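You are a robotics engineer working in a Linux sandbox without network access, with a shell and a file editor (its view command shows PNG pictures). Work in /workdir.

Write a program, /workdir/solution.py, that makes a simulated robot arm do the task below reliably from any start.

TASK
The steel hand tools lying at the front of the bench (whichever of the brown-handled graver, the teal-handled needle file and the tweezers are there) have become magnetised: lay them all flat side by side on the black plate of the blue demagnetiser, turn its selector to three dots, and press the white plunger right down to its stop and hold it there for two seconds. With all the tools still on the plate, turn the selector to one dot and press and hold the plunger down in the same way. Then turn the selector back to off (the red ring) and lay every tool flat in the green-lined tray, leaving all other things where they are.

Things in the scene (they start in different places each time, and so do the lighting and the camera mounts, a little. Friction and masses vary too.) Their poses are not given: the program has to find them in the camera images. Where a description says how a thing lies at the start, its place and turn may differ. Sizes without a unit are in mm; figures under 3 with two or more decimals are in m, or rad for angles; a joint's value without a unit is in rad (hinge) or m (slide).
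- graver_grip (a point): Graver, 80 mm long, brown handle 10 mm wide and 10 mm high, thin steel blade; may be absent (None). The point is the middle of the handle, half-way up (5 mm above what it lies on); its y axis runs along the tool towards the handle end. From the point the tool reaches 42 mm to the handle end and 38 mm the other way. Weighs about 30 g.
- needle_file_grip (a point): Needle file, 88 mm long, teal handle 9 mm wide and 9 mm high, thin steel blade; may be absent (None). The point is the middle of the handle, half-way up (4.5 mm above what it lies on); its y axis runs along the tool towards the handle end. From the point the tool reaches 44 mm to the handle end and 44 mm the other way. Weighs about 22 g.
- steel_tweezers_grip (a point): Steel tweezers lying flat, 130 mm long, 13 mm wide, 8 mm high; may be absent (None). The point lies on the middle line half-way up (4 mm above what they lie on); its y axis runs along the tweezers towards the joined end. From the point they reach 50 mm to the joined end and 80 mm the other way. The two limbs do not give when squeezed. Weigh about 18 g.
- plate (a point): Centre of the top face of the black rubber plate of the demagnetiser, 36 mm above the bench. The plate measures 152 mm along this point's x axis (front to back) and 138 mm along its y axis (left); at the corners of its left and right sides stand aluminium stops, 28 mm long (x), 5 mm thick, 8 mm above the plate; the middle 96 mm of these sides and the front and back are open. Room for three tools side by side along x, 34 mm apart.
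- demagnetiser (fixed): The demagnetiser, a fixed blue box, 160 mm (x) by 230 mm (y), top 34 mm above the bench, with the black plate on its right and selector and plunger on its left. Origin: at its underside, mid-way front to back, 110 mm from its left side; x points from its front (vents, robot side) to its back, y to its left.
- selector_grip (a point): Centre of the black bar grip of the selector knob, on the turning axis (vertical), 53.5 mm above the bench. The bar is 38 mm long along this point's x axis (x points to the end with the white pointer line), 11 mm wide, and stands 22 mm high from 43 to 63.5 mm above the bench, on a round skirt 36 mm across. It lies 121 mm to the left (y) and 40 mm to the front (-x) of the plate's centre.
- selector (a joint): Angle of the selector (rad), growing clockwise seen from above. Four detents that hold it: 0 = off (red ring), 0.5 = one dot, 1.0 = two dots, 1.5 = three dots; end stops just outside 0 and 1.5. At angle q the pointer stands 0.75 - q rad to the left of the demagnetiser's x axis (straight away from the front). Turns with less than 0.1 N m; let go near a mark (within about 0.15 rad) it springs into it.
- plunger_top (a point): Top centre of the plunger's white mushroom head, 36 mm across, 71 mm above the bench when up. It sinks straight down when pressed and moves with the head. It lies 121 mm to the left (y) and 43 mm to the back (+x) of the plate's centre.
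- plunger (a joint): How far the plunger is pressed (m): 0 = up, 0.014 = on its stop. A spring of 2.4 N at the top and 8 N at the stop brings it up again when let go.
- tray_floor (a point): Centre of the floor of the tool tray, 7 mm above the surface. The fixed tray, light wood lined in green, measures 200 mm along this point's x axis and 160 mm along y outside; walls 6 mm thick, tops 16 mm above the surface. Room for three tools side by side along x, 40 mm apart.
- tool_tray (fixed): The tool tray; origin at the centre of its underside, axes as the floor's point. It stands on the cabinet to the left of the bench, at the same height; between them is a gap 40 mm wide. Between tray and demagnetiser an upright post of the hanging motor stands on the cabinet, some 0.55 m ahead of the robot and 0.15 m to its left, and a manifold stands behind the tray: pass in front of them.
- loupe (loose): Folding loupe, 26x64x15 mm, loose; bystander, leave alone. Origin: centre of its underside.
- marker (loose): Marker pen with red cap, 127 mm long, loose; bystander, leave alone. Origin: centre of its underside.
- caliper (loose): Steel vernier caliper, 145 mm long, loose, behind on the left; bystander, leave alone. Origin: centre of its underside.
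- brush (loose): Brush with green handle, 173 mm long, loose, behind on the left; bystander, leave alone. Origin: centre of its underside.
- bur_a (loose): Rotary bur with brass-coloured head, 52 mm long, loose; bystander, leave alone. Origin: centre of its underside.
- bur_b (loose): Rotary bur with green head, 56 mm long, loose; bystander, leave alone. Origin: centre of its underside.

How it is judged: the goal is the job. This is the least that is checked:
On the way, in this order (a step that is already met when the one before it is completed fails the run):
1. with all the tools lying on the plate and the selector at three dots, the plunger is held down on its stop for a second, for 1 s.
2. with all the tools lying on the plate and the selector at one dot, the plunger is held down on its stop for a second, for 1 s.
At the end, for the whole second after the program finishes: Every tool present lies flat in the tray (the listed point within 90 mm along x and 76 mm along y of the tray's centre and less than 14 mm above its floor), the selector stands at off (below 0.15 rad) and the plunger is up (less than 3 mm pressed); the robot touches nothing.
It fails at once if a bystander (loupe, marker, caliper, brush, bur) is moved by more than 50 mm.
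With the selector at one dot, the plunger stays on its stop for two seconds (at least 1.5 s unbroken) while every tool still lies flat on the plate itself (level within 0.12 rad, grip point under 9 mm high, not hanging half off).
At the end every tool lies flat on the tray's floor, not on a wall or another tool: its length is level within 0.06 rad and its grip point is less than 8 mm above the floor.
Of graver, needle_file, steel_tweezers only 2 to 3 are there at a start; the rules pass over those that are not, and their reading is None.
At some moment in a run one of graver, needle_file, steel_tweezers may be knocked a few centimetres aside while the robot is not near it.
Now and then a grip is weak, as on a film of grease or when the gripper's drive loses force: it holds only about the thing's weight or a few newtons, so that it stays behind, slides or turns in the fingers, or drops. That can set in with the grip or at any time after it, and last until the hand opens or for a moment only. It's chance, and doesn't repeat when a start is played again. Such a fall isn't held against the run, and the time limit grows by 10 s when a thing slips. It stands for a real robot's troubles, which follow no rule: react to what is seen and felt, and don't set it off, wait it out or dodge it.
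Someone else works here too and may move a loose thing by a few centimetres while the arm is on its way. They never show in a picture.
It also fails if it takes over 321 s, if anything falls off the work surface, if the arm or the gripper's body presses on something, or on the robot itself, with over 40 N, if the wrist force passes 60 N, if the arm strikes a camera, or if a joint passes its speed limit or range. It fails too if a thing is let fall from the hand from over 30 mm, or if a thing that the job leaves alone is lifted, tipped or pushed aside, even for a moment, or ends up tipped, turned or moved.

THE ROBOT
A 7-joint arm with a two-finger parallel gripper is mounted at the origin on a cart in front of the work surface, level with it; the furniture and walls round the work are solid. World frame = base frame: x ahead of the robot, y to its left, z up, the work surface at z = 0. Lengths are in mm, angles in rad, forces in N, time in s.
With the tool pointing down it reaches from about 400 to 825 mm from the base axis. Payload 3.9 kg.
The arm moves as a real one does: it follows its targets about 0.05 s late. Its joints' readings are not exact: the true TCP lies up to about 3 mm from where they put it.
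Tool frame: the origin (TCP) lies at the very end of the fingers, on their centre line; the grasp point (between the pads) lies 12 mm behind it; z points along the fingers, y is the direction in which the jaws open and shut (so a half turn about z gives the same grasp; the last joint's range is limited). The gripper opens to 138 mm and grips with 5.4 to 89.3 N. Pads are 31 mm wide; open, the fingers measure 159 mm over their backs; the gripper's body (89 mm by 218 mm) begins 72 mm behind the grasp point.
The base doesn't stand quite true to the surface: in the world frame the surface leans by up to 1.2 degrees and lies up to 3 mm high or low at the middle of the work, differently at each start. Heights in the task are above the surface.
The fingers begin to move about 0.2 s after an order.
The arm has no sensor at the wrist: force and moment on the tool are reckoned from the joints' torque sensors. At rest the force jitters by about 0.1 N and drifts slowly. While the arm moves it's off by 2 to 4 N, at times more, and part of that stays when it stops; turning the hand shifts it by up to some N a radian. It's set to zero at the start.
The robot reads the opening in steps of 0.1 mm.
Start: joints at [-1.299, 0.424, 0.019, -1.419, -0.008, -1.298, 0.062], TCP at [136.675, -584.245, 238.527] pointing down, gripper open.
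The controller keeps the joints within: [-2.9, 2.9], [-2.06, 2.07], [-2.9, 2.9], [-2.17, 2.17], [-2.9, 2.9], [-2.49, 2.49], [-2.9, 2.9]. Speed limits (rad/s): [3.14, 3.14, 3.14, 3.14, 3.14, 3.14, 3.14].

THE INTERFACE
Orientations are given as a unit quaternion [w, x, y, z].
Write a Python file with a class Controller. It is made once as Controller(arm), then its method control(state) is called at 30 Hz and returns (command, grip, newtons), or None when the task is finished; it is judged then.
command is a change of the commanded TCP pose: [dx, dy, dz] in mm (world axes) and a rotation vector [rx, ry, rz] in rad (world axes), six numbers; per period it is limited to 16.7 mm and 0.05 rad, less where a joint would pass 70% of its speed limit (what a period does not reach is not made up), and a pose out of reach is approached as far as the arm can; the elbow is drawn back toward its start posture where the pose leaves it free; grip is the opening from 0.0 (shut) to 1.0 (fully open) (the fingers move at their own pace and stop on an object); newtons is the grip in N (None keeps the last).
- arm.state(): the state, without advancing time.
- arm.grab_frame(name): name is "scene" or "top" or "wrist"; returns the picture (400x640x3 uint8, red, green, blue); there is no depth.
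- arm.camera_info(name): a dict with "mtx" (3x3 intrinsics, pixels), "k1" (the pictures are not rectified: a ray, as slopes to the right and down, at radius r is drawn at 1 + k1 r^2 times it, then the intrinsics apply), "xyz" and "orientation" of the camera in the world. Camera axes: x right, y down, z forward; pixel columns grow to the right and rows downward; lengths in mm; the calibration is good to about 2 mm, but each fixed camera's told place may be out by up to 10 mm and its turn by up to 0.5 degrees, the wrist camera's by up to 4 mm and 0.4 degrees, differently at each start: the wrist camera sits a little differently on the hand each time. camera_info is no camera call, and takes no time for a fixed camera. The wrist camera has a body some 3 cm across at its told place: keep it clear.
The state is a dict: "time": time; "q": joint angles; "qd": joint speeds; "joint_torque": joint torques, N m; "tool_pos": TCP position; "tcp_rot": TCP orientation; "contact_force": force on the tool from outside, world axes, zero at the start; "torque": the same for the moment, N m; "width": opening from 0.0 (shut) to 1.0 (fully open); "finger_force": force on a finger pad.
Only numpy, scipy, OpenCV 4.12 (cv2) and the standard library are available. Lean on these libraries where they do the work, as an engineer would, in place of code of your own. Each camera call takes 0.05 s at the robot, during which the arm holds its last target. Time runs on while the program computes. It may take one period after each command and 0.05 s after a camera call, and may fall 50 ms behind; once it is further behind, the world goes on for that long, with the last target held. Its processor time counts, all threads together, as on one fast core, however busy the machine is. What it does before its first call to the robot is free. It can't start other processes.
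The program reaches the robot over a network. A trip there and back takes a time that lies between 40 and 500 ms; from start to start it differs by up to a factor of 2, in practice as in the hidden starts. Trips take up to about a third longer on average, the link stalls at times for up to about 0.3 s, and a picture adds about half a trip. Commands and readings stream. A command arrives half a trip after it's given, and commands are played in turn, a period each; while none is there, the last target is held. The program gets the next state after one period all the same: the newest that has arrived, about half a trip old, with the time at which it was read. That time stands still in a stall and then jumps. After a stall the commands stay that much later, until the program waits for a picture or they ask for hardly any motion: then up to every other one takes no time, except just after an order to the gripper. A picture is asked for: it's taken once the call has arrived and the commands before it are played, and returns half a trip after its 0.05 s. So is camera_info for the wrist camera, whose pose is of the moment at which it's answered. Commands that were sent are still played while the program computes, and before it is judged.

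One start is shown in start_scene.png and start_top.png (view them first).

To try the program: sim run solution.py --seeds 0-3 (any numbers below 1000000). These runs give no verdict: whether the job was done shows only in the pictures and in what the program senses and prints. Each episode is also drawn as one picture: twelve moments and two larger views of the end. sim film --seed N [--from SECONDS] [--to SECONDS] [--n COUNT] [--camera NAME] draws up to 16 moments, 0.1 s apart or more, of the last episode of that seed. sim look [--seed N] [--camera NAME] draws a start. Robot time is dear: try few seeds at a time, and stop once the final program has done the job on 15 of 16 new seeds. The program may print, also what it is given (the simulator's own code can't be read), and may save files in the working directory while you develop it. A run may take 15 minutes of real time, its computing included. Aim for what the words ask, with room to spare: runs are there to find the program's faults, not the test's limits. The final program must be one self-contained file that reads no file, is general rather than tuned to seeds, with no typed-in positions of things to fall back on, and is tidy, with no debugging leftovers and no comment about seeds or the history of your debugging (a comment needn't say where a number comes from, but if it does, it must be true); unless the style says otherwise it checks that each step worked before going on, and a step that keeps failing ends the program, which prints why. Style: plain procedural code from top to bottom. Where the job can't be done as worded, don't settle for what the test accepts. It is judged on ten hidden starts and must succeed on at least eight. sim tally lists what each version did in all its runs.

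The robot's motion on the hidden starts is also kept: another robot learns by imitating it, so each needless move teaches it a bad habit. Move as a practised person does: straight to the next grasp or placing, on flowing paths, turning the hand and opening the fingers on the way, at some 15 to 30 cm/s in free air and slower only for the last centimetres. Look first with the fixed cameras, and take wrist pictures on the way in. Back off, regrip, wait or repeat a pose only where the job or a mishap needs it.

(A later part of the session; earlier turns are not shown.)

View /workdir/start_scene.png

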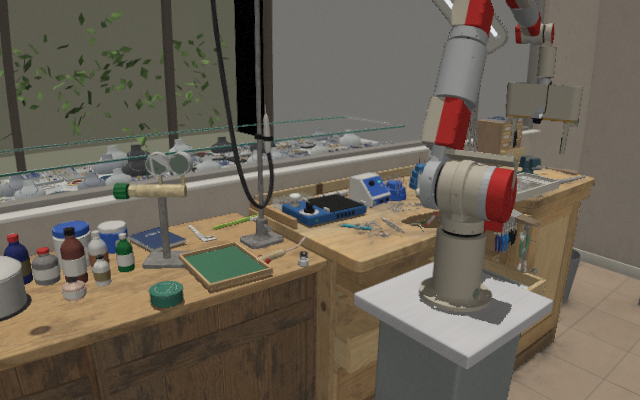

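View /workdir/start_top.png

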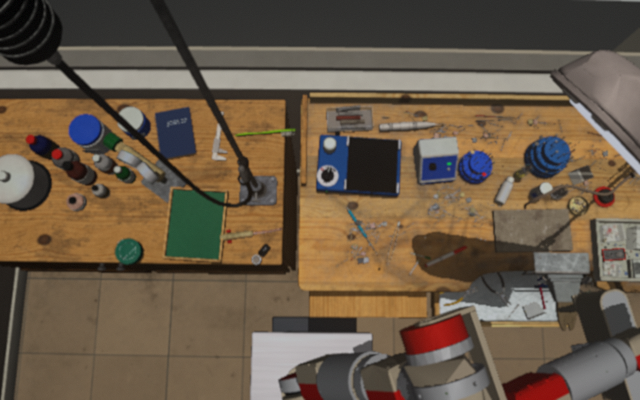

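```bash
cd /workdir && sed -n 1,520p solution.py
```

```bash
cd /workdir && sed -n '521,$p' solution.py; cat hooks.py ed.py t4.py
```

```text
"""Demagnetise the steel hand tools and put them away in the tray.

The file runs from pictures, through motion and handling, to the job itself (do_job, at the end).
Whatever moves the arm is a generator that yields one command per control period.

Units are mm, rad, N and s. The hand always points down, so its pose is (x, y, z, yaw), yaw being
the heading of its camera side. A thing's pose is (x, y, heading). A tool's pose is the middle of
its body (the handle, or the whole of the tweezers), heading towards its tip.
"""
from collections import deque
from itertools import product
from types import SimpleNamespace

import cv2
import numpy as np
from scipy.ndimage import map_coordinates
from scipy.optimize import minimize
from scipy.spatial.distance import cdist
from scipy.spatial.transform import Rotation

# The robot.
RATE = 30
START_TCP = (136.675, -584.245, 238.527)
NEAREST_REACH, JOINT_SPEED = 385.0, 2.15
FULL_OPENING = 138.0
FINGER_HALF_WIDTH, FINGER_THICKNESS = 15.5, 10.5
TRAVEL_SPEED, APPROACH_SPEED, CREEP_SPEED = 280.0, 150.0, 25.0
TURN_SPEED = 1.3
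SMOOTHING = np.hanning(17)[1:-1] / np.hanning(17).sum()
GRIP_FORCE = 20.0
COLLISION_FORCE = 45.0
HOVER, CARRY_HEIGHT, SURVEY_HEIGHT = 50.0, 82.0, 185.0
HOVER_OPENING, TIP_CLEARANCE, ROW_SPACING = 38.0, 2.0, 38.0
TRIES = 5

# The things. Heights are above the bench; "tip" and "butt" are the reach from the body's middle.
TOOLS = {
    "graver": dict(half=40.0, width=10.0, tip=88.0, butt=40.0, least_score=0.3),
    "needle file": dict(half=44.0, width=9.0, tip=99.0, butt=53.0, least_score=0.3),
    "tweezers": dict(half=65.0, width=13.0, tip=65.0, butt=65.0, least_score=0.17),
}
TOOL_MID_HEIGHT = 4.5
PLATE_HEIGHT, PLATE_HALF = 36.0, np.array([76.0, 69.0])
CASE_CENTRE, CASE_HALF = np.array([0.0, 38.0]), np.array([80.0, 115.0])
TRAY_HEIGHT, TRAY_HALF = 7.0, np.array([94.0, 74.0])
SELECTOR, SELECTOR_TOP, DIAL_RADIUS = np.array([-40.0, 121.0]), 63.5, 30.0
PLUNGER, PLUNGER_TOP, PLUNGER_STOP = np.array([43.0, 121.0]), 71.0, 57.0
PLUNGER_SPRING = 8.0
POINTER = {"off": 0.75, "one dot": 0.25, "two dots": -0.25, "three dots": -0.75}

# The lane that takes hand and camera past the motor's post and the cable hanging in front of it.
# Over the cabinet the hand stays in front of cable and manifold, the more so the higher it is.
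LANE = ((402.0, 15.0), (384.0, 110.0), (372.0, 160.0), (368.0, 250.0))
CABINET_Y, CABINET_HIGH_X, CABINET_LOW_X = 60.0, 385.0, 426.0
# Left of this the fingers may meet the raised rim of the bench.
BENCH_RIM_Y = -15.0
# The hand also keeps out of the control box that stands to the right of the demagnetiser.
BOX_POSE, BOX_HALF, BOX_CLEAR_HEIGHT = np.array([613.0, -338.0, 0.1]), np.array([55.0, 58.0]), 104.0

# The least match score for plate, tray and pointer; a shape that shows perfectly scores 1.
SEEN = 0.18


class Failure(Exception):
    """A step that cannot be completed."""


# ---------------------------------------------------------------- plane geometry

def wrap(angle, period=2 * np.pi):
    return (angle + period / 2) % period - period / 2


def turned(points, angle):
    c, s = np.cos(angle), np.sin(angle)
    return np.asarray(points, float) @ np.array([[c, s], [-s, c]])


def to_world(pose, points):
    return turned(points, pose[2]) + pose[:2]


def compose(pose, relative):
    return np.array([*to_world(pose, relative[:2]), pose[2] + relative[2]])


def to_local(pose, points):
    return turned(np.asarray(points) - pose[:2], -pose[2])


def grid(*axes):
    return np.array(list(product(*axes)), float)


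def outline(half):
    """Points round a rectangle, leaving out the corners."""
    along = np.linspace(-0.8, 0.8, 12)
    return np.vstack([grid(0.7 * along, (-1, 1)), grid((-1, 1), along)]) * half


def outside(points, half):
    """How far points lie outside a centred rectangle; negative within it."""
    return (np.abs(points) - half).max(-1)


def body_line(tool, pose):
    return to_world(pose, grid(np.linspace(-tool.half, tool.half, 33), [0]))


# ---------------------------------------------------------------- heights

def bench_height(rig, xy):
    """Height of the bench at xy and its standard error, from the touches made so far.

    Gaussian regression: a slightly leaning plane plus the arm's smoothly varying error.
    """
    touches = np.reshape(rig.touches, (-1, 3))
    points = np.vstack([touches[:, :2], xy[:2]]) - (500.0, 0.0)
    cov = 2.5 ** 2 + 0.012 ** 2 * points @ points.T + np.exp(-(cdist(points, points) / 250) ** 2)
    gain = np.linalg.solve(cov[:-1, :-1] + 0.5 ** 2 * np.eye(len(touches)), cov[:-1, -1])
    return gain @ touches[:, 2], np.sqrt(cov[-1, -1] - gain @ cov[:-1, -1])


def off_case(rig, points):
    """How far points lie outside the demagnetiser's case."""
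    return outside(to_local(rig.plate.pose, points) - CASE_CENTRE, CASE_HALF)


def off_box(points):
    return outside(to_local(BOX_POSE, points), BOX_HALF)


def safe_height(rig, xy):
    """The least height at which the open hand can wait or turn at xy."""
    if off_box(xy[:2]) < 42:
        return BOX_CLEAR_HEIGHT
    near_knobs = cdist([to_local(rig.plate.pose, xy[:2])], [SELECTOR, PLUNGER]).min() < 70
    return CARRY_HEIGHT if near_knobs else level_at(rig, xy) + 42


def level_at(rig, xy):
    """Height above the bench of whatever a tool at xy lies on."""
    if off_case(rig, xy[:2]) < 0:
        return PLATE_HEIGHT
    if outside(to_local(rig.tray.pose, xy[:2]), TRAY_HALF + 6) < 0:
        return TRAY_HEIGHT
    return 0.0


# ---------------------------------------------------------------- cameras

def matrix(quaternion):
    return Rotation.from_quat(quaternion, scalar_first=True).as_matrix()


def hand_yaw(state):
    axis = matrix(state["tcp_rot"])[:, 0]
    return np.arctan2(axis[1], axis[0])


def told_camera(arm, name):
    info = arm.camera_info(name)
    return dict(mtx=np.array(info["mtx"]), k1=info["k1"], xyz=np.array(info["xyz"]),
                rot=matrix(info["orientation"]))


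def wrist_mount(arm):
    """The wrist camera as it is told to sit in the tool frame."""
    camera, state = told_camera(arm, "wrist"), arm.state()
    hand = matrix(state["tcp_rot"])
    return dict(camera, xyz=(camera["xyz"] - state["tool_pos"]) @ hand, rot=hand.T @ camera["rot"])


def project(camera, points):
    rays = (points - camera["xyz"]) @ camera["rot"]
    slopes = rays[..., :2] / np.maximum(rays[..., 2:], 1.0)
    radius2 = np.minimum(slopes[..., :1] ** 2 + slopes[..., 1:] ** 2, 3.0)
    return slopes * (1 + camera["k1"] * radius2) * np.diag(camera["mtx"])[:2] + camera["mtx"][:2, 2]


def calibrate_mount(rig, image):
    """Shift the wrist camera's mount until the edges of the open pads fall where they are seen."""
    half, gap = 13.8, rig.state["width"] * FULL_OPENING / 2 + 1.0
    edges = [(grid(np.linspace(-12, 12, 13), (-gap, gap), [0]), (0, -1, 0)),
             (grid([-half], (-gap, gap), np.linspace(-22, -2, 11)), (-1, -0.5, 0)),
             (grid([half + 1.2], (-gap - 7, -gap - 5, gap + 5, gap + 7), [0]), (1, 0, 0))]
    points = np.vstack([edge for edge, _ in edges])
    outward = np.vstack([np.tile(way, (len(edge), 1)) for edge, way in edges]) * 0.7
    outward[:, 1] *= np.sign(points[:, 1])
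    light = cv2.GaussianBlur(image[..., 0].astype(np.float32), (0, 0), 0.7)

    def mismatch(shift):
        moved = points - shift[..., None, :]
        pixels = project(rig.mount, np.stack([moved - outward, moved + outward]))
        finger, behind = map_coordinates(light, [pixels[..., 1], pixels[..., 0]], order=1)
        return np.arcsinh((finger - behind) / 10).mean(-1)

    shifts = grid(range(-5, 6), range(-5, 6), range(-4, 5, 2))
    start = shifts[mismatch(shifts).argmin()]
    rig.mount["xyz"] = rig.mount["xyz"] + polish(mismatch, start, (0.5, 0.5, 1.0)).x


def wrist_view(rig, image):
    """A wrist picture with its camera in the world and a mask of what the hand does not hide."""
    clear = np.ones(image.shape[:2], np.uint8)
    clear[int(project(rig.mount, np.array([19.0, 0.0, -80.0]))[1]):] = 0
    gap = rig.state["width"] * FULL_OPENING / 2
    for side in (-1, 1):
        finger = np.vstack([grid((-17, 17), (gap - 1.5, gap + 11), [1]),
                            grid((-17, 17), (gap - 1.5, gap + 16), [-80])]) * (1, side, 1)
        cv2.fillConvexPoly(clear, cv2.convexHull(project(rig.mount, finger).astype(np.int32)), 0)
    hand = matrix(rig.state["tcp_rot"])
    return dict(rig.mount, image=image, clear=clear, rot=hand @ rig.mount["rot"],
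                xyz=rig.state["tool_pos"] + hand @ rig.mount["xyz"])


def plan_view(view, centre, reach, z, cell=1.0):
    """Redraw a picture as a map of the level z: rows run along x and columns along y."""
    nx, ny = np.ceil(np.broadcast_to(reach, 2) / cell).astype(int)
    x, y = np.mgrid[-nx:nx + 1, -ny:ny + 1] * cell
    pixels = project(view, np.dstack([x + centre[0], y + centre[1], np.full(x.shape, z)]))
    pixels = pixels.astype(np.float32)
    rgb = cv2.remap(view["image"], pixels, None, cv2.INTER_CUBIC, borderMode=cv2.BORDER_REPLICATE)
    return SimpleNamespace(rgb=rgb.astype(np.float32), cell=cell,
                           corner=np.asarray(centre[:2]) - (nx * cell, ny * cell),
                           seen=cv2.remap(view["clear"], pixels, None, cv2.INTER_NEAREST))


def sample(plan, layer, points):
    return map_coordinates(layer, ((points - plan.corner) / plan.cell).T, order=1)


# ---------------------------------------------------------------- what the things look like
# A shape is a list of terms (layers, points, weight). A layer is a map of evidence, 1 at best,
# read at the points; where a term has several layers, the shape's heading chooses among them.
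# Colours are judged by ratios, which shadows leave almost unchanged.

def ramp(values, zero, one):
    return np.clip((values - zero) / (one - zero), 0, 1)


def blur(layer, sigma):
    return cv2.GaussianBlur(layer, (0, 0), sigma)


def log_colours(plan):
    return cv2.split(np.log(blur(plan.rgb, 0.7) + 4))


def ground(layer):
    """A layer without its narrow peaks and ridges."""
    return cv2.morphologyEx(cv2.medianBlur(layer, 5), cv2.MORPH_OPEN, np.ones((15, 15)))


def greyness(plan):
    """How light and colourless each cell is, and how much more so than the ground round it."""
    r, g, b = cv2.split(plan.rgb)
    least = np.minimum(np.minimum(r, g), b)
    grey = np.log((least + 6) / ((r + g + b - least) / 2 + 26))
    return grey, grey - ground(grey)


def handle_colour(plan, name):
    r, g, b = log_colours(plan)
    if name == "needle file":
        return ramp(g - r, 0.2, 0.5) * ramp(b - g, -0.2, -0.05) * ramp(b - g, 0.45, 0.3)
    scarlet = cv2.dilate(ramp(r - g, 0.85, 0.95), np.ones((7, 7)))
    # Glare washes the brown out, so it need only be a little redder than the ground round it.
    redness = r - g - 0.5 * (g - b)
    return ramp(redness - np.maximum(ground(redness), 0.06), 0.05, 0.12) * (1 - scarlet)


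def tweezers_shape(plan):
    """Two thin grey limbs. Bare ground counts against them; swarf lying across them is neutral."""
    grey, excess = greyness(plan)
    bare = ramp(excess, 0.14, 0.05)
    no_handle = 1 - cv2.dilate(handle_colour(plan, "needle file"), np.ones((7, 7)))
    size = grey.shape[::-1]
    layers = []
    for heading in np.arange(12) * np.pi / 12:
        along, across = turned(grid(range(-4, 5), range(-4, 5)), -heading).T
        streak = np.exp(-(along / 2.5) ** 2 - (across / 0.6) ** 2).reshape(9, 9)
        smooth = cv2.filter2D(grey, -1, streak / streak.sum())
        flanks = [cv2.warpAffine(smooth, np.array([[1, 0, dy], [0, 1, dx]]), size)
                  for dx, dy in turned([(0, 2.7), (0, -2.7)], heading)]
        layers.append(ramp(smooth - np.maximum(*flanks), 0.02, 0.14) * no_handle - bare)
    along = np.linspace(-47, 59, 28)
    spread = np.interp(along, (-53, -34, -8, 16, 32, 48, 65), (1.5, 4, 5.4, 6, 5.4, 3.8, 1.3))
    limbs = np.vstack([np.c_[along, spread], np.c_[along, -spread], grid((-63, -60, -57, -54), [0])])
    return [(layers, limbs, 1.0), ([bare], grid((-70, -68, 69), [0]), 0.03)]


def rolled_tweezers_shape(plan):
    """Tweezers that have rolled on to one limb show as a single grey strip.

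    Other things look a little like that, so even a perfect match is given a modest score.
    """
    steel = ramp(greyness(plan)[1], 0.1, 0.25) * (1 - handle_colour(plan, "needle file"))
    along = np.linspace(-62, 50, 20)
    around = np.vstack([grid(along, (-7, 7)), grid([-69], (-2, 0, 2)), grid((50, 55, 60), (-5, 5))])
    return [([blur(3 * steel - 2.2, 1.0)], grid(along, [0]), 0.4),
            ([blur(-2 * steel, 1.0)], around, 0.4)]


def handled_tool_shape(plan, tool):
    """A coloured handle of the right size with a steel blade at one end."""
    colour = handle_colour(plan, tool.name)
    steel = ramp(greyness(plan)[1], 0.06, 0.2) * (1 - colour)
    along = np.linspace(3 - tool.half, tool.half - 3, 14)
    ends = grid((-tool.half - 3, tool.half + 3), (-2, 2))
    blade = np.linspace(tool.half + 4, tool.tip - 12, 8)
    return [([blur(2 * colour + steel - 1, 1.0)], grid(along, (-2.4, 2.4)), 0.8),
            ([blur(-colour, 1.0)], np.vstack([grid(along, (-8, 8)), ends]), 0.8),
            ([blur(2 * steel - 1, 0.7)], grid(blade, [0]), 0.2),
            ([blur(-steel, 0.7)], grid(blade[::2], (-4, 4)), 0.12)]


def tool_shapes(plan, tool):
    """The ways in which a tool may look. The tweezers lie flat until they are first seen."""
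    yield tweezers_shape(plan) if tool.name == "tweezers" else handled_tool_shape(plan, tool)
    if tool.name == "tweezers" and tool.pose is not None:
        yield rolled_tweezers_shape(plan)


def plate_shape(plan):
    """The plate and the dial, as holes in the blue of the demagnetiser's top."""
    r, g, b = log_colours(plan)
    blue = blur(2 * ramp(b - r, 0.15, 0.9) * ramp(b - g, 0.05, 0.3) - 1, 1.0 / plan.cell)
    arc = np.linspace(2.3, 7.1, 28)
    arc = np.c_[np.cos(arc), np.sin(arc)]
    rims = [np.vstack([outline(PLATE_HALF + off - 0.7), SELECTOR + (DIAL_RADIUS + off) * arc])
            for off in (1.5, -1.5)]
    panel = grid(np.linspace(-65, 65, 8), (80, 86))
    rubber = grid(np.linspace(-60, 60, 5), (-60, -20, 20, 60))
    return [([blue], rims[0], 0.35), ([-blue], rims[1], 0.35),
            ([blue], panel, 0.15), ([-blue], rubber, 0.15)]


def tray_shape(plan):
    r, g, b = log_colours(plan)
    green = blur(2 * ramp(g - r, -0.1, 0.35) * ramp(g - b, 0.05, 0.15) - 1, 1.5 / plan.cell)
    return [([green], np.vstack([outline(TRAY_HALF - off) for off in (3, 12)]), 0.5),
            ([-green], np.vstack([outline(TRAY_HALF + off) for off in (1, 10)]), 0.5)]


def pointer_shape(plan):
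    """The white line on the black bar of the selector."""
    plan.seen[:] = 1  # The fingers beside the bar are as good a background as the bar itself.
    light = log_colours(plan)[1]
    white = blur(2 * ramp(light - ground(light), 0.3, 1.0) - 1, 1.5)
    line = np.linspace(4, 17, 10)
    bar = np.vstack([grid(line, (-2.5, 2.5)), grid((-10, -6, -2, 0), [0])])
    return [([white], grid(line, [0]), 0.5), ([-white], bar, 0.5)]


# ---------------------------------------------------------------- finding things

def polish(cost, start, steps):
    simplex = start + np.vstack([np.zeros(len(steps)), np.diag(steps)])
    return minimize(cost, start, method="Nelder-Mead",
                    options=dict(initial_simplex=simplex, xatol=0.05, fatol=1e-3, maxfev=100))


def match(plan, shape, headings, hidden=0.0):
    """The pose at which a shape fits the map best, and its score. An unseen cell scores `hidden`."""
    shape = [([np.where(plan.seen, layer, hidden) for layer in layers], points, weight / len(points))
             for layers, points, weight in shape]
    votes = [([np.rint(layer * weight * 8000).astype(np.int16) for layer in layers], points)
             for layers, points, weight in shape]
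    rim = int(max(np.hypot(*points.T).max() for _, points in votes) / plan.cell) + 1
    rows, columns = np.array(plan.seen.shape) - 2 * rim

    def facing(layers, heading):
        return layers[round(heading / np.pi * len(layers)) % len(layers)]

    def cost(pose):
        return -sum(weight * sample(plan, facing(layers, pose[2]), to_world(pose, points)).sum()
                    for layers, points, weight in shape)

    peaks = []
    for heading in headings:
        total = np.zeros((rows, columns), np.int16)
        for layers, points in votes:
            layer = facing(layers, heading)
            for i, j in np.rint(turned(points, heading) / plan.cell + rim).astype(int).tolist():
                total += layer[i:i + rows, j:j + columns]
        best = np.unravel_index(total.argmax(), total.shape)
        peaks.append((total[best], *(plan.corner + (np.array(best) + rim) * plan.cell), heading))
    fits = [polish(cost, np.array(peak[1:]), (1.0, 1.0, 0.02)) for peak in sorted(peaks)[-3:]]
    fit = min(fits, key=lambda result: result.fun)
    return fit.x, -fit.fun


def find_fixture(rig, view, fixture, guess, reach, swing, cell=1.0):
    """Locate the plate or the tray near a guessed pose; say whether it was seen."""
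    z = bench_height(rig, guess)[0] + fixture.height
    plan = plan_view(view, guess, np.add(reach, fixture.radius), z, cell)
    pose, score = match(plan, fixture.shape(plan), guess[2] + np.arange(-swing, swing + 0.01, 0.02))
    if score > SEEN:
        fixture.pose = pose
    return score > SEEN


def match_tool(rig, view, tool, guess, reach, swing=np.pi):
    """The best pose and score for a tool near a guessed pose, on any level that it may lie on."""
    spots = guess[:2] + grid(*[np.linspace(-1, 1, 9)] * 2) * reach
    levels = np.array([level_at(rig, spot) for spot in spots])
    step, hidden = (0.035, -0.15) if tool.name == "tweezers" else (0.07, -0.03)
    headings = guess[2] + np.arange(-swing, swing, step)
    fits = []
    for level in set(levels):
        low, high = spots[levels == level].min(0), spots[levels == level].max(0)
        z = bench_height(rig, (low + high) / 2)[0] + level + TOOL_MID_HEIGHT
        plan = plan_view(view, (low + high) / 2, (high - low) / 2 + tool.tip + 15, z)
        for shape in tool_shapes(plan, tool):
            pose, score = match(plan, shape, headings, hidden)
            behind_case = to_local(rig.plate.pose, pose[:2])[0] > CASE_HALF[0] + 35
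            plausible = level_at(rig, pose) == level and not behind_case
            fits.append((pose, score if plausible else score - 0.35))
            if score > 0.5:
                break
    return max(fits, key=lambda fit: fit[1])


def find_tool(rig, view, tool):
    """Locate a tool where it was last known or, failing that, round about; say whether it was seen."""
    pose, score = match_tool(rig, view, tool, tool.pose, 0.0, 0.2)
    if score < 0.6 or np.linalg.norm(pose[:2] - tool.pose[:2]) > 10:
        pose, score = match_tool(rig, view, tool, tool.pose, 95.0)
    if score > tool.least_score:
        tool.pose = pose
    return score > tool.least_score


def notice_tools(rig, view):
    """Add to the known tools any other that shows on the bench in front of the demagnetiser."""
    bench_front = np.array([*(rig.plate.pose[:2] + (-190, 10)), 0.0])
    for name in [name for name in TOOLS if all(tool.name != name for tool in rig.tools)]:
        tool = SimpleNamespace(name=name, pose=None, moved_at=0.0, failed_grasps=[], **TOOLS[name])
        tool.pose, score = match_tool(rig, view, tool, bench_front, (90, 190))
        if score > tool.least_score:
            rig.tools.append(tool)


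def read_selector(rig, view):
    """The mark that the selector points at."""
    centre = to_world(rig.plate.pose, SELECTOR)
    plan = plan_view(view, centre, 22.0, bench_height(rig, centre)[0] + SELECTOR_TOP, 0.5)
    pose, score = match(plan, pointer_shape(plan), rig.plate.pose[2] + np.linspace(-0.9, 0.9, 19))
    if score < SEEN:
        raise Failure("the selector's pointer cannot be seen")
    return min(POINTER, key=lambda mark: abs(rig.plate.pose[2] + POINTER[mark] - pose[2]))


def lies_on(tool, fixture):
    beyond = outside(to_local(fixture.pose, body_line(tool, tool.pose)), fixture.half)
    return beyond.max() < 4.0 and np.median(beyond) < -fixture.margin


def rides_on_another(rig, tool):
    """Whether a tool overlaps one that was there before it."""
    return any(cdist(body_line(tool, tool.pose), body_line(other, other.pose)).min() < 3.0
               for other in rig.tools if other.moved_at < tool.moved_at)


# ---------------------------------------------------------------- motion

def step_to(rig, pose):
    """Command one period's motion, noting when the arm may not be able to make all of it."""
    change, rig.hand = pose - rig.hand, pose
    rig.strained |= np.hypot(*pose[:2]) < NEAREST_REACH or np.abs(rig.state["qd"]).max() > JOINT_SPEED
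    yield np.array([*change[:3], 0.0, 0.0, change[3]])


def stay(rig, periods):
    for _ in range(periods):
        yield np.zeros(6)


def glide(rig, legs, watch=None):
    """Follow legs of (x, y, z, yaw, speed) in one flowing motion, rounding the corners.

    watch() is called every period; once it is true the hand comes to rest and False is returned.
    """
    legs = np.array(legs, float)
    corners = np.vstack([rig.hand, legs[:, :4]])
    steps = np.diff(corners, axis=0)
    spans = np.maximum(np.linalg.norm(steps[:, :3], axis=1) / legs[:, 4],
                       np.abs(steps[:, 3]) / TURN_SPEED)
    times = np.r_[0, np.cumsum(spans + 1e-6)]
    ticks = np.arange(1, np.ceil(times[-1] * RATE) + len(SMOOTHING)) / RATE
    path = deque(np.column_stack([np.interp(ticks, times, axis) for axis in corners.T]))
    window = deque([rig.hand] * len(SMOOTHING), maxlen=len(SMOOTHING))
    going = True
    while path:
        window.append(path.popleft())
        yield from step_to(rig, SMOOTHING @ np.array(window))
        if np.linalg.norm(rig.state["contact_force"] - rig.free_force) > COLLISION_FORCE:
            raise Failure("the hand ran into something")
        if going and watch and watch():
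            path, going = deque([window[-1]] * len(SMOOTHING)), False
    return going


def lift_off(rig):
    """The gentle first leg, if the fingers are down among the tools: a brisk start makes them sway."""
    down = rig.hand[2] < bench_height(rig, rig.hand)[0] + level_at(rig, rig.hand) + 12
    return [(*(rig.hand + (0, 0, 9, 0)), APPROACH_SPEED / 3)] if down else []


def route(rig, goal):
    """Legs to the hand pose goal: up, across by way of the lane, and more gently in at the end."""
    legs = lift_off(rig)
    start = np.array(legs[0][:4] if legs else rig.hand)
    far = np.linalg.norm(goal[:2] - start[:2]) > 70
    clear = max(CARRY_HEIGHT if far else safe_height(rig, goal), safe_height(rig, start))
    if start[2] < clear:
        if start[1] > CABINET_Y:
            legs.append((*start[:2], max(start[2], 32.0), start[3], TRAVEL_SPEED))
            start[[0, 2]] = min(start[0], CABINET_HIGH_X), max(start[2], 55.0)
```

```text
        else:
            start[2] = clear
        legs.append((*start, TRAVEL_SPEED))
    if far:
        lane = [spot for spot in LANE if min(start[1], goal[1]) < spot[1] < max(start[1], goal[1])]
        spots = [start[:2], *(lane if start[1] < goal[1] else lane[::-1])]
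        height = max(clear, goal[2])
        legs += [(*spot, height, 0.0, TRAVEL_SPEED) for spot in spots[1:]]
        last = np.array([*spots[-1], height, 0.0 if lane else start[3]])
        near = goal + (last - goal) * 30 / max(np.linalg.norm((last - goal)[:2]), 30)
        legs.append((*near[:2], max(height - 8, goal[2]), near[3], TRAVEL_SPEED))
    return legs + [(*goal, APPROACH_SPEED)]


def above(rig, xy, yaw, height=HOVER):
    """The hand pose from which to look at xy and go down to it."""
    x = min(xy[0], CABINET_HIGH_X) if xy[1] > CABINET_Y else xy[0]
    z = bench_height(rig, xy)[0] + level_at(rig, xy) + height
    return np.array([x, xy[1], max(z, safe_height(rig, xy)), yaw])


def steady(rig, key, tolerance):
    """Whether a reading has kept within tolerance over the last tenth of a second."""
    return np.ptp([state[key] for state in list(rig.history)[-4:]], axis=0).max() < tolerance


def lift_force(rig, readings=2):
    return np.median([state["contact_force"][2] for state in list(rig.history)[-readings:]])


def feel_down(rig, lowest, touched, lead):
    """Creep down until touched() and return that height; None if lowest is reached without.

    The target keeps within lead of the last height read, which bounds the force however late the
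    readings come. The lead grows slowly while the hand stands still.
    """
    top, arrived = rig.hand[2], 0
    for _ in range(8 * RATE):
        z = rig.state["tool_pos"][2]
        if touched():
            return z
        arrived += z < lowest + 1.5
        if arrived > 1:
            break
        if steady(rig, "tool_pos", 0.15):
            lead = min(lead + 0.03, 7.0)
        target = max(rig.hand[2] - CREEP_SPEED / RATE, min(z, top) - lead, lowest)
        yield from step_to(rig, np.array([*rig.hand[:2], min(target, rig.hand[2]), rig.hand[3]]))
    return None


def ease_to_height(rig, z):
    for height in np.linspace(rig.hand[2], z, 5)[1:]:
        yield from step_to(rig, np.array([*rig.hand[:2], height, rig.hand[3]]))


def opening(rig):
    return rig.state["width"] * FULL_OPENING


def open_above(rig, height, gap=HOVER_OPENING):
    """A watch for glide that opens the fingers as soon as they are clear."""
    def watch():
        if rig.hand[2] > height:
            rig.opening = gap
    return watch


def close_fingers(rig, z):
    """Shut the fingers, settling at height z meanwhile; return the width that they stop at."""
    before, rig.opening = opening(rig), 0.0
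    yield from ease_to_height(rig, z)
    for _ in range(2 * RATE):
        yield from stay(rig, 1)
        if opening(rig) < before - 1.5 and steady(rig, "width", 0.003):
            break
    return opening(rig)


def open_fingers(rig, gap, z):
    """Open the fingers by gap on either side, settling at height z meanwhile."""
    rig.opening = opening(rig) + 2 * gap
    yield from ease_to_height(rig, z)
    yield from stay(rig, 6)


def look(rig, exact=True):
    """Take a wrist picture; for an exact one, only once the arm has stopped swaying.

    Motion that a strained arm could not make is lost, so it then carries on from where it stands.
    """
    yield from stay(rig, RATE if rig.strained else 3)
    for _ in range(RATE if exact else 0):
        if steady(rig, "tool_pos", 1.2):
            break
        yield from stay(rig, 1)
    image = rig.arm.grab_frame("wrist")
    rig.state = rig.arm.state()
    rig.free_force = np.array(rig.state["contact_force"])
    if rig.strained:
        rig.hand, rig.strained = np.array([*rig.state["tool_pos"], hand_yaw(rig.state)]), False
    return wrist_view(rig, image)


# ---------------------------------------------------------------- handling the tools

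def finger_prints(gap):
    """Points under the two fingertips, in the hand's plane frame, with the jaws gap apart."""
    across = gap / 2 + np.linspace(0, FINGER_THICKNESS, 4)
    return grid(np.linspace(-FINGER_HALF_WIDTH, FINGER_HALF_WIDTH, 9), np.r_[across, -across])


def clearance(rig, taken, points, level):
    """The least distance from points on a level to tools not taken and to walls, stops and knobs."""
    gaps = [cdist(points, body_line(tool, tool.pose)).min() - tool.width / 2 for tool in rig.tools
            if tool.name not in taken and level_at(rig, tool.pose) == level]
    on_case, in_tray = to_local(rig.plate.pose, points), to_local(rig.tray.pose, points)
    gaps.append(np.abs(outside(in_tray, TRAY_HALF + 3)).min() - 3)
    if level == PLATE_HEIGHT:
        gaps.append(outside(np.abs(on_case) - PLATE_HALF - (-14, 2.5), (14, 2.5)).min())
        gaps.append(cdist(on_case, [SELECTOR, PLUNGER]).min() - 20)
    else:
        gaps += [off_case(rig, points).min(), off_box(points).min()]
    return min(gaps)


def rest_offset(tool, fixture, forward):
    """Where along the fixture's x the middle of a tool goes, its tip pointing forward or back.

    On the plate it is set back to make room for the blade; in the tray it goes near the front.
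    """
    if fixture.name == "plate":
        return (tool.tip - tool.half) / (-3 if forward else 3)
    behind = tool.butt + 9 if forward else max(tool.tip + 4, tool.half + 9)
    return max(behind - fixture.half[0], -30.0)


def plan_grasp(rig, view, tool, fixture):
    """Choose where along a tool to grip it and how wide to open.

    The fingers keep clear of known things and of whatever else stands out from the bench, and
    near the middle unless the hand has to stay further to the front when laying the tool down.
    A neighbour that leaves no room for a finger anywhere is taken along in the same grip.
    After a miss, a narrower grip at another point is preferred.
    """
    level = level_at(rig, tool.pose)
    frame = np.array([*tool.pose[:2], rig.hand[3] + wrap(tool.pose[2] - rig.hand[3], np.pi)])
    plan = plan_view(view, frame, 90.0, bench_height(rig, frame)[0] + level + 2)
    r, g, _ = log_colours(plan)
    odd_colour = np.abs(r - g - np.median((r - g)[plan.seen > 0]))
    clutter = np.maximum(ramp(greyness(plan)[1], 0.15, 0.3), ramp(odd_colour, 0.3, 0.5))
    clutter = cv2.dilate(clutter * plan.seen, np.ones((5, 5))) * (level == 0)
    wanted = 0.0
    if fixture is rig.tray:
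        rest_x = fixture.pose[0] + rest_offset(tool, fixture, np.cos(tool.pose[2] - frame[2]) > 0)
        wanted = np.clip(CABINET_LOW_X - 8 - rest_x, -24, 0)

    choices = []
    for tools in [[tool]] + [[tool, other] for other in rig.tools if other is not tool]:
        names, width = [each.name for each in tools], sum(each.width for each in tools)
        beside = to_local(frame, body_line(tools[-1], tools[-1].pose))
        for ahead in np.linspace(-1, 1, 25) * (tool.half + 6):
            across = beside[np.abs(beside[:, 0] - ahead) < FINGER_HALF_WIDTH, 1]
            if len(across) < 3 or np.abs(across).max() > 32:
                continue
            left = max(tool.width, 2 * across.max() + tools[-1].width) / 2
            right = min(-tool.width, 2 * across.min() - tools[-1].width) / 2
            pose = compose(frame, (ahead, (left + right) / 2, 0.0))
            for margin in (1.5, 2.5, 4.0, 6.0, 8.0):
                gap = left - right + 2 * margin
                prints = to_world(pose, finger_prints(gap))
                room = min(clearance(rig, names, prints, level), margin)
                cost = (0.1 * abs(ahead - wanted) + 0.3 * max(abs(ahead) - 24, 0)
                        + np.interp(room, (-20, 1.4, 1.5, 4, 6, 8), (99, 20, 9, 2.5, 0.8, 0))
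                        + np.interp(sample(plan, clutter, prints).mean(), (0, 0.06, 1), (0, 3.2, 6))
                        + 11 * (len(tools) - 1)
                        + sum(6 * (gap > old.gap - 1) + 3 * (np.linalg.norm((pose - old.pose)[:2]) < 14)
                              for old in tool.failed_grasps))
                choices.append(SimpleNamespace(cost=cost, pose=pose, gap=gap, room=room,
                                               tools=tools, width=width))
    return min(choices, key=lambda grasp: grasp.cost)


def plan_place(rig, grasp, fixture):
    """The hand's plane pose for laying down what it holds, and the room left beside the fingers.

    The tools have their rows from left to right; each goes as near its own as the others allow.
    """
    held, names = list(zip(grasp.tools, grasp.seats)), [tool.name for tool in grasp.tools]
    furthest = CABINET_LOW_X - fixture.pose[0] if fixture is rig.tray else np.inf
    x = max(rest_offset(tool, fixture, np.cos(seat[2]) > 0) - seat[0] for tool, seat in held)
    row = (len(rig.tools) - 1) / 2 - [tool.name for tool in rig.tools].index(names[0])
    wanted = np.array([min(x, furthest), row * ROW_SPACING, 0.0])
    bodies = np.vstack([body_line(tool, seat) + (0, side * tool.width / 2)
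                        for tool, seat in held for side in (-1, 1)])
    fingers = finger_prints(grasp.width)

    def room(spot, points):
        return clearance(rig, names, to_world(compose(fixture.pose, spot), points), fixture.height)

    def cost(spot):
        inside = 3 - outside(to_world(spot, bodies), fixture.half).max()
        spare = min(room(spot, np.vstack([fingers, bodies])), inside)
        return np.abs(spot - wanted) @ (0.1, 0.04, 10) + max(8 - spare, 0)

    spot = wanted
    if cost(spot) > 0.5:
        spots = grid(wanted[0] + np.array([-24, -12, 0, 12]), range(-57, 58, 3), (-0.2, 0, 0.2))
        spot = min(spots[spots[:, 0] <= furthest], key=cost)
    return compose(fixture.pose, spot), room(spot, fingers)


def search(rig, tool):
    """Look from higher up for a tool that is not where it should be: there first, then all round."""
    places = [rig.survey_spot, rig.plate.pose[:2] - (45, 0), np.array(LANE[2]), rig.tray.pose[:2]]
    places.sort(key=lambda place: np.linalg.norm(place - tool.pose[:2]))
    first = np.array([max(tool.pose[0] - 45, CABINET_HIGH_X), tool.pose[1]])
    for place in [first] + places:
        goal = above(rig, place, 0.0, 130.0)
        if goal[1] > CABINET_Y:
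            goal[0] = min(goal[0], LANE[-1][0])
        opener = open_above(rig, safe_height(rig, rig.hand), FULL_OPENING)
        yield from glide(rig, route(rig, goal), opener)
        view = yield from look(rig)
        pose, score = match_tool(rig, view, tool, np.array([goal[0] + 45, goal[1], 0]), (100, 180))
        if score > tool.least_score:
            tool.pose = pose
            return
    raise Failure(f"the {tool.name} cannot be found")


def hover_over(rig, tool):
    """Bring the open hand over a tool and see exactly how it lies; the view, or None if it is gone."""
    for _ in range(TRIES):
        easy_yaw = np.arctan2(tool.pose[1], tool.pose[0]) / 2
        legs = route(rig, above(rig, tool.pose, easy_yaw + wrap(tool.pose[2] - easy_yaw, np.pi)))
        yield from glide(rig, legs, open_above(rig, safe_height(rig, rig.hand) - 12))
        expected = tool.pose
        view = yield from look(rig)
        if not find_tool(rig, view, tool):
            return None
        if np.linalg.norm(tool.pose[:2] - expected[:2]) < 35:
            for other in rig.tools:
                if other is not tool and np.linalg.norm(other.pose[:2] - tool.pose[:2]) < 130:
                    find_tool(rig, view, other)
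            if not tool.moved_at:
                notice_tools(rig, view)
            return view
    return None


def reach_down(rig, grasp):
    """Lower the open fingers round a tool; return the ground's height and the height to grip at.

    Where the ground's height is not yet known well, the fingertips feel for it. In a tight place,
    or one that a mishap has put the tool in, they feel their way for the whole descent.
    """
    def touched():
        return rig.state["finger_force"] > 0.4 or lift_force(rig) > rig.free_force[2] + 12

    tool, xy, yaw = grasp.tools[0], grasp.pose[:2], grasp.pose[2]
    level = level_at(rig, tool.pose)
    bench, error = bench_height(rig, xy)
    floor, rig.opening = bench + level, grasp.gap
    astray = level == 0 and (tool.moved_at > 0 or xy[1] > BENCH_RIM_Y or off_box(xy) < 35)
    legs = [(*xy, max(rig.hand[2] - 12, safe_height(rig, xy) - 6), yaw, APPROACH_SPEED)]
    if grasp.room > 3 and not astray and not tool.failed_grasps:
        legs += [(*xy, floor + 20, yaw, APPROACH_SPEED),
                 (*xy, floor + 6.5 + error / 2, yaw, APPROACH_SPEED / 2)]
    yield from glide(rig, legs)
    if error < 1.0:
        touch = yield from feel_down(rig, floor + TIP_CLEARANCE, touched, 4.0)
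    else:
        touch = yield from feel_down(rig, floor - 4 * error - 3, touched, 2.2 if len(legs) > 1 else 3.5)
    if touch is None:
        return floor, rig.hand[2]
    if touch < floor + 2.5 * error + 1:
        floor = touch
        rig.touches.append((*xy, touch - level))
    yield from ease_to_height(rig, touch + 5.0)
    yield from stay(rig, 2)
    return floor, touch + TIP_CLEARANCE


def pick_up(rig, grasp):
    """Go down and close the fingers; say whether they hold what they should."""
    floor, z = yield from reach_down(rig, grasp)
    width = yield from close_fingers(rig, z)
    if not -6 < width - grasp.width < 4:
        print(f"missed the {grasp.tools[0].name}: the fingers stopped at {width:.1f} mm")
        yield from open_fingers(rig, 3.0, z)
        grasp.tools[0].failed_grasps.append(grasp)
        return False
    grasp.width, grasp.depth, grasp.seats = width, rig.state["tool_pos"][2] - floor, []
    for tool in grasp.tools:
        along, across = to_local(grasp.pose, tool.pose[:2])
        flip = 0.0 if np.cos(tool.pose[2] - grasp.pose[2]) > 0 else np.pi
        grasp.seats.append(np.array([along, np.sign(across) * max(width - tool.width, 0) / 2, flip]))
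        tool.moved_at, tool.failed_grasps = rig.state["time"], []
    return True


def lay_down(rig, grasp, fixture):
    """Carry what is held to the fixture and lay it there; False if it is lost on the way."""
    def lost():
        if opening(rig) < 3.0:
            return True
        for tool, seat in zip(grasp.tools, grasp.seats):
            tool.pose = compose((*rig.state["tool_pos"][:2], hand_yaw(rig.state)), seat)
        return False

    def touched():
        return lift_force(rig) - free > 5.0 and steady(rig, "tool_pos", 0.6)

    spot, _ = plan_place(rig, grasp, fixture)
    if not (yield from glide(rig, route(rig, above(rig, spot, spot[2])), lost)):
        return False
    view = yield from look(rig, exact=not fixture.seen_close)
    if not fixture.seen_close:
        fixture.seen_close = find_fixture(rig, view, fixture, fixture.pose, 20.0, 0.04)
    for other in rig.tools:
        if other.moved_at < grasp.tools[0].moved_at and lies_on(other, fixture):
            find_tool(rig, view, other)
    (*xy, yaw), room = plan_place(rig, grasp, fixture)
    bench, error = bench_height(rig, xy)
    rest = bench + fixture.height + grasp.depth
    legs = [(*xy, rest + 22, yaw, APPROACH_SPEED),
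            (*xy, rest + 2 + 1.5 * error, yaw, APPROACH_SPEED / 2)]
    if lost() or not (yield from glide(rig, legs, lost)):
        return False
    free = lift_force(rig, 12)
    touch = yield from feel_down(rig, rest - grasp.depth - 4 * error - 8, touched, 3.2)
    if touch is None:
        raise Failure(f"the {fixture.name} was not felt under the {grasp.tools[0].name}")
    if lost():
        return False
    if abs(touch - rest) < 2.5 * error + 1:
        rig.touches.append((*xy, bench + touch - rest))
    yield from open_fingers(rig, np.clip(0.55 * room, 1.5, 10.0), touch + 2.0)
    return True


def move_tool(rig, tool, fixture):
    """Bring one tool from wherever it lies to its row on the plate or in the tray."""
    for _ in range(TRIES):
        view = yield from hover_over(rig, tool)
        if view is None:
            print(f"the {tool.name} is not where it was")
            yield from search(rig, tool)
            continue
        grasp = plan_grasp(rig, view, tool, fixture)
        if not (yield from pick_up(rig, grasp)):
            continue
        if (yield from lay_down(rig, grasp, fixture)):
            return
        print(f"the {tool.name} slipped from the fingers")
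    raise Failure(f"the {tool.name} could not be brought to the {fixture.name}")


def inspect(rig, fixture):
    """Rise to where the whole fixture shows; return the view and the tools that are not on it."""
    if fixture is rig.plate:
        goal = above(rig, to_world(fixture.pose, SELECTOR), fixture.pose[2], 62.0)
        clear = bench_height(rig, goal)[0] + SELECTOR_TOP + 16
    else:
        goal = above(rig, rig.hand, fixture.pose[2], 70.0)
        clear = rig.hand[2] + 25
    rise = (*rig.hand[:2], max(clear, rig.hand[2]), rig.hand[3], APPROACH_SPEED)
    yield from glide(rig, [*lift_off(rig), rise, (*goal, TRAVEL_SPEED)])
    view = yield from look(rig)
    seen = [find_tool(rig, view, tool) for tool in rig.tools]
    return view, [tool for tool, found in zip(rig.tools, seen)
                  if not found or not lies_on(tool, fixture) or rides_on_another(rig, tool)]


def confirm_all_on(rig, fixture):
    """See that every tool lies on the fixture, putting back any that does not.

    Returns the last view and whether all was in order from the first.
    """
    for attempt in range(TRIES):
        view, strays = yield from inspect(rig, fixture)
        if not strays:
            return view, attempt == 0
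        for tool in strays:
            print(f"the {tool.name} does not lie properly on the {fixture.name}")
            yield from move_tool(rig, tool, fixture)
    raise Failure(f"the tools do not stay on the {fixture.name}")


def lay_all_on(rig, fixture, tools):
    for tool in tools:
        if not lies_on(tool, fixture):
            yield from move_tool(rig, tool, fixture)


# ---------------------------------------------------------------- working the demagnetiser

def turn_selector(rig, mark, wanted):
    """Grip the selector's bar, which points at mark, turn it and let go."""
    xy, heading = to_world(rig.plate.pose, SELECTOR), rig.plate.pose[2]
    top = bench_height(rig, xy)[0] + SELECTOR_TOP
    clear, yaw = top + PLUNGER_TOP - SELECTOR_TOP + 20, heading + POINTER[mark]
    legs = [(*rig.hand[:2], max(clear, rig.hand[2]), rig.hand[3], APPROACH_SPEED * 0.7),
            (*xy, top + 20, yaw, APPROACH_SPEED * 1.3), (*xy, top - 13, yaw, APPROACH_SPEED * 0.6)]
    yield from glide(rig, legs, open_above(rig, clear - 10))
    width = yield from close_fingers(rig, rig.hand[2])
    if abs(width - 11.0) < 4:
        yield from glide(rig, [(*rig.hand[:3], heading + POINTER[wanted], APPROACH_SPEED)])
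    yield from open_fingers(rig, 10.0, rig.hand[2])


def set_selector(rig, mark, wanted):
    """Turn the selector from mark until it is seen at wanted, with all the tools on the plate.

    Returns whether the tools had stayed there.
    """
    stayed = True
    for _ in range(TRIES):
        if mark == wanted:
            return stayed
        yield from turn_selector(rig, mark, wanted)
        view, in_order = yield from confirm_all_on(rig, rig.plate)
        mark, stayed = read_selector(rig, view), stayed and in_order
    raise Failure(f"the selector does not go to {wanted}")


def press_plunger(rig):
    """Press the plunger on to its stop with the shut fingers and hold it there for two seconds."""
    def on_stop():
        return 2 * rig.state["finger_force"] > PLUNGER_SPRING + 3 and steady(rig, "tool_pos", 0.5)

    xy, yaw = to_world(rig.plate.pose, PLUNGER), rig.hand[3]
    bench = bench_height(rig, xy)[0]
    over = (*xy, bench + PLUNGER_TOP + 16, yaw, APPROACH_SPEED)
    rig.opening = 0.0
    for _ in range(TRIES):
        yield from glide(rig, [over, (*xy, bench + PLUNGER_STOP + 1, yaw, APPROACH_SPEED / 2)])
        stop = yield from feel_down(rig, bench + PLUNGER_STOP - 12, on_stop, 4.0)
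        held = stop is not None and abs(stop - bench - PLUNGER_STOP) < 6
        until = rig.state["time"] + 2.0
        while held and rig.state["time"] < until:
            yield from stay(rig, 1)
            held = rig.state["tool_pos"][2] < stop + 0.7
        if held:
            return
        print("the plunger was not held on its stop")
        yield from glide(rig, [over])
        yield from stay(rig, RATE // 2)
    raise Failure("the plunger cannot be held on its stop")


def demagnetise(rig):
    """Run the strong and the weak pass and switch off; all again if a tool left the plate."""
    view, _ = yield from confirm_all_on(rig, rig.plate)
    find_fixture(rig, view, rig.plate, rig.plate.pose, 8.0, 0.02)
    mark = read_selector(rig, view)
    for _ in range(2):
        yield from set_selector(rig, mark, "three dots")
        yield from press_plunger(rig)
        mark = "one dot"
        if not (yield from set_selector(rig, "three dots", mark)):
            continue
        yield from press_plunger(rig)
        mark = "off"
        if (yield from set_selector(rig, "one dot", mark)):
            return
    raise Failure("the tools did not stay on the plate through both passes")


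# ---------------------------------------------------------------- the job

def survey(rig):
    """Find plate and tray from above, then the tools with the wrist camera on the way in."""
    top = dict(told_camera(rig.arm, "top"), image=rig.arm.grab_frame("top"))
    top["clear"] = np.ones(top["image"].shape[:2], np.uint8)
    within_reach = np.array([560.0, 0.0, 0.0]), (220.0, 500.0)
    for fixture in (rig.plate, rig.tray):
        if not find_fixture(rig, top, fixture, *within_reach, swing=0.4, cell=3.0):
            raise Failure(f"the {fixture.name} cannot be seen")
    calibrate_mount(rig, rig.arm.grab_frame("wrist"))

    # From here the narrowed fingers hide only bench that lies too near the robot to be reached.
    rough, rig.opening = rig.plate.pose, HOVER_OPENING
    rig.survey_spot = np.array([max(rough[0] - 195, 400.0), rough[1] + 50])
    yield from glide(rig, [(*rig.survey_spot, SURVEY_HEIGHT, 0.0, TRAVEL_SPEED)])
    view = yield from look(rig)
    find_fixture(rig, view, rig.plate, rough, 30.0, 0.04)
    rig.tray.pose[:2] += (rig.plate.pose - rough)[:2]
    notice_tools(rig, view)
    if not rig.tools:
        raise Failure("no tool can be seen on the bench")
    rig.tools.sort(key=lambda tool: (tool.name != "tweezers", -tool.pose[1]))


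def do_job(rig):
    try:
        yield from survey(rig)
        # A knock can push a tool off the plate's right side: that row is filled last, emptied first.
        yield from lay_all_on(rig, rig.plate, rig.tools)
        if len(rig.tools) < 2:
            raise Failure("only one tool can be found")
        yield from demagnetise(rig)
        yield from lay_all_on(rig, rig.tray, rig.tools[::-1])
        yield from confirm_all_on(rig, rig.tray)
        print("done:", ", ".join(tool.name for tool in rig.tools))
    except Failure as reason:
        print("stopped:", reason)


def new_rig(arm):
    """All that the program knows of the robot and the scene."""
    mount, state = wrist_mount(arm), arm.state()
    plate = SimpleNamespace(name="plate", shape=plate_shape, radius=162.0, half=PLATE_HALF,
                            height=PLATE_HEIGHT, margin=4.0, pose=None, seen_close=False)
    tray = SimpleNamespace(name="tray", shape=tray_shape, radius=126.0, half=TRAY_HALF,
                           height=TRAY_HEIGHT, margin=0.0, pose=None, seen_close=False)
    return SimpleNamespace(arm=arm, mount=mount, state=state, history=deque([state], maxlen=RATE),
                           hand=np.array([*START_TCP, hand_yaw(state)]),
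                           opening=FULL_OPENING, plate=plate, tray=tray, tools=[], touches=[],
                           free_force=np.zeros(3), strained=False, survey_spot=None)


class Controller:
    def __init__(self, arm):
        cv2.setNumThreads(1)
        self.rig = new_rig(arm)
        self.job = do_job(self.rig)

    def control(self, state):
        rig = self.rig
        rig.state = state
        if state["time"] > rig.history[-1]["time"]:
            rig.history.append(state)
        command = next(self.job, None)
        return None if command is None else (command, rig.opening / FULL_OPENING, GRIP_FORCE)

import pickle as _pk
np.set_printoptions(precision=2,suppress=True)
_D=dict(log=[],views=[],ev=[]); _R=[None]
_print=print
def print(*a): _print('%.1f'%_R[0].state['time'],*a); _ev(*a)
def _ev(*a): _D['ev'].append('%.1f v%d '%(_R[0].state['time'],len(_D['views'])-1)+' '.join(map(str,a)))
def _hook(name,fmt,gen=False):
    f=globals()[name]
    def g(*a,**k):
        r=yield from f(*a,**k); _ev(name,*fmt(r,*a)); return r
    def h(*a,**k):
        r=f(*a,**k); _ev(name,*fmt(r,*a)); return r
    globals()[name]=g if gen else h
def _lk(r,rig): _D['views'].append((rig.state['time'],r)); return rig.hand,rig.state['tool_pos']-rig.hand[:3]
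_hook('look',_lk,1)
_hook('match_tool',lambda r,rig,v,t,c,*a:(t.name,r[0],round(r[1],2),'d',r[0][:2]-c[:2]))
_hook('find_fixture',lambda r,rig,v,f,*a:(f.name,r,f.pose))
_hook('read_selector',lambda r,*a:(r,))
_hook('plan_grasp',lambda r,*a:(to_local(r.pose,r.tools[0].pose[:2]),r.gap,len(r.tools),round(r.cost,1)))
_hook('plan_place',lambda r,*a:r)
_hook('feel_down',lambda r,rig,low,*a:(r and round(r,1),'low %.1f ff %.1f F %.1f'%(low,rig.state['finger_force'],lift_force(rig)),rig.hand,np.array(bench_height(rig,rig.hand))),1)
_hook('close_fingers',lambda r,rig,z:(round(r,1),rig.state['tool_pos']-rig.hand[:3],rig.state['finger_force']),1)
_C=Controller
class Controller(_C):
    def control(s,st):
        _R[0]=s.rig; r=_C.control(s,st); _D['log'].append((st,s.rig.hand.copy(),s.rig.opening))
        if r is None:
            n=int(s.rig.arm.camera_info('top')['xyz'][0]*1000); _print('id',n)
            _D['fix']=(s.rig.plate.pose,s.rig.tray.pose,s.rig.touches)
            _pk.dump(_D,open('d/r_%d.pkl'%n,'wb'))
        return r
def rep(*pairs,f='solution.py'):
    s=open(f).read()
    for a,b in zip(pairs[::2],pairs[1::2]):
        assert s.count(a)==1,(s.count(a),a)
        s=s.replace(a,b)
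    open(f,'w').write(s)
def fn(name,new,f='solution.py'):
    s=open(f).read(); a=s.index('def %s('%name); b=s.index('\n\n\n',a)
    open(f,'w').write(s[:a]+new.strip('\n')+s[b:] if new else s[:a]+s[b+3:])
import pickle,glob,re,numpy as np,solution as S,cv2
from types import SimpleNamespace as N
from multiprocessing import Pool
cv2.setNumThreads(1)
def one(f):
  D=pickle.load(open(f,'rb')); rig=N(plate=N(pose=D['fix'][0]),tray=N(pose=D['fix'][1]),touches=D['fix'][2]); T=[];F=[];Pn=[]
  for name in ('graver','needle file'):
    t=N(name=name,pose=None,**S.TOOLS[name]); seen={}
    for e in D['ev']:
      m=re.search(r'v(\d+) match_tool '+name+r' \[(.*?)\] (\S+)',e)
      if m and float(m[3])>.3: seen[int(m[1])]=np.array(m[2].split(),float),float(m[3])
    for k,(p,s0) in seen.items():
      q,s=S.match_tool(rig,D['views'][k][1],t,p,30.); T.append((round(float(s),2),s0,name[0],f[4:10],k,round(np.linalg.norm((q-p)[:2])),round(abs(S.wrap(q[2]-p[2]))),q[:2].round().tolist()))
    for k in (0,1,3,5):
      p,s=S.match_tool(rig,D['views'][k][1],t,np.array([410,-160,0]),(90,190))
      if k not in seen and not any(np.linalg.norm((p-q)[:2])<30 for q,_ in seen.values()): F.append((round(float(s),2),name[0],f[4:10],k,p[:2].round().tolist()))
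  for e in D['ev']+(['0 v16 read_selector off'] if '235684' in f else []):
    m=re.search(r'v(\d+) read_selector (.*)',e)
    if m:
      c=S.to_world(rig.plate.pose,S.SELECTOR); pl=S.plan_view(D['views'][int(m[1])][1],c,22.,S.bench_height(rig,c)[0]+63.5,.5); q,s=S.match(pl,S.pointer_shape(pl),rig.plate.pose[2]+np.linspace(-.9,.9,19)); Pn.append((s,q[2]-rig.plate.pose[2]-S.POINTER[m[2]]))
  return T,F,Pn
R=Pool(4).map(one,sorted(glob.glob('d/r_*'))); T,F,P=[sum((r[i] for r in R),[]) for i in range(3)]
print(len(T),*sorted(T)[:8],'moved',*[x for x in T if x[5]>7 or x[6]],'false',*sorted(F)[-6:],sep='\n'); P=np.array(P); print(len(P),np.sort(P[:,0])[:5],np.sort(abs(P[:,1]))[-5:])
```

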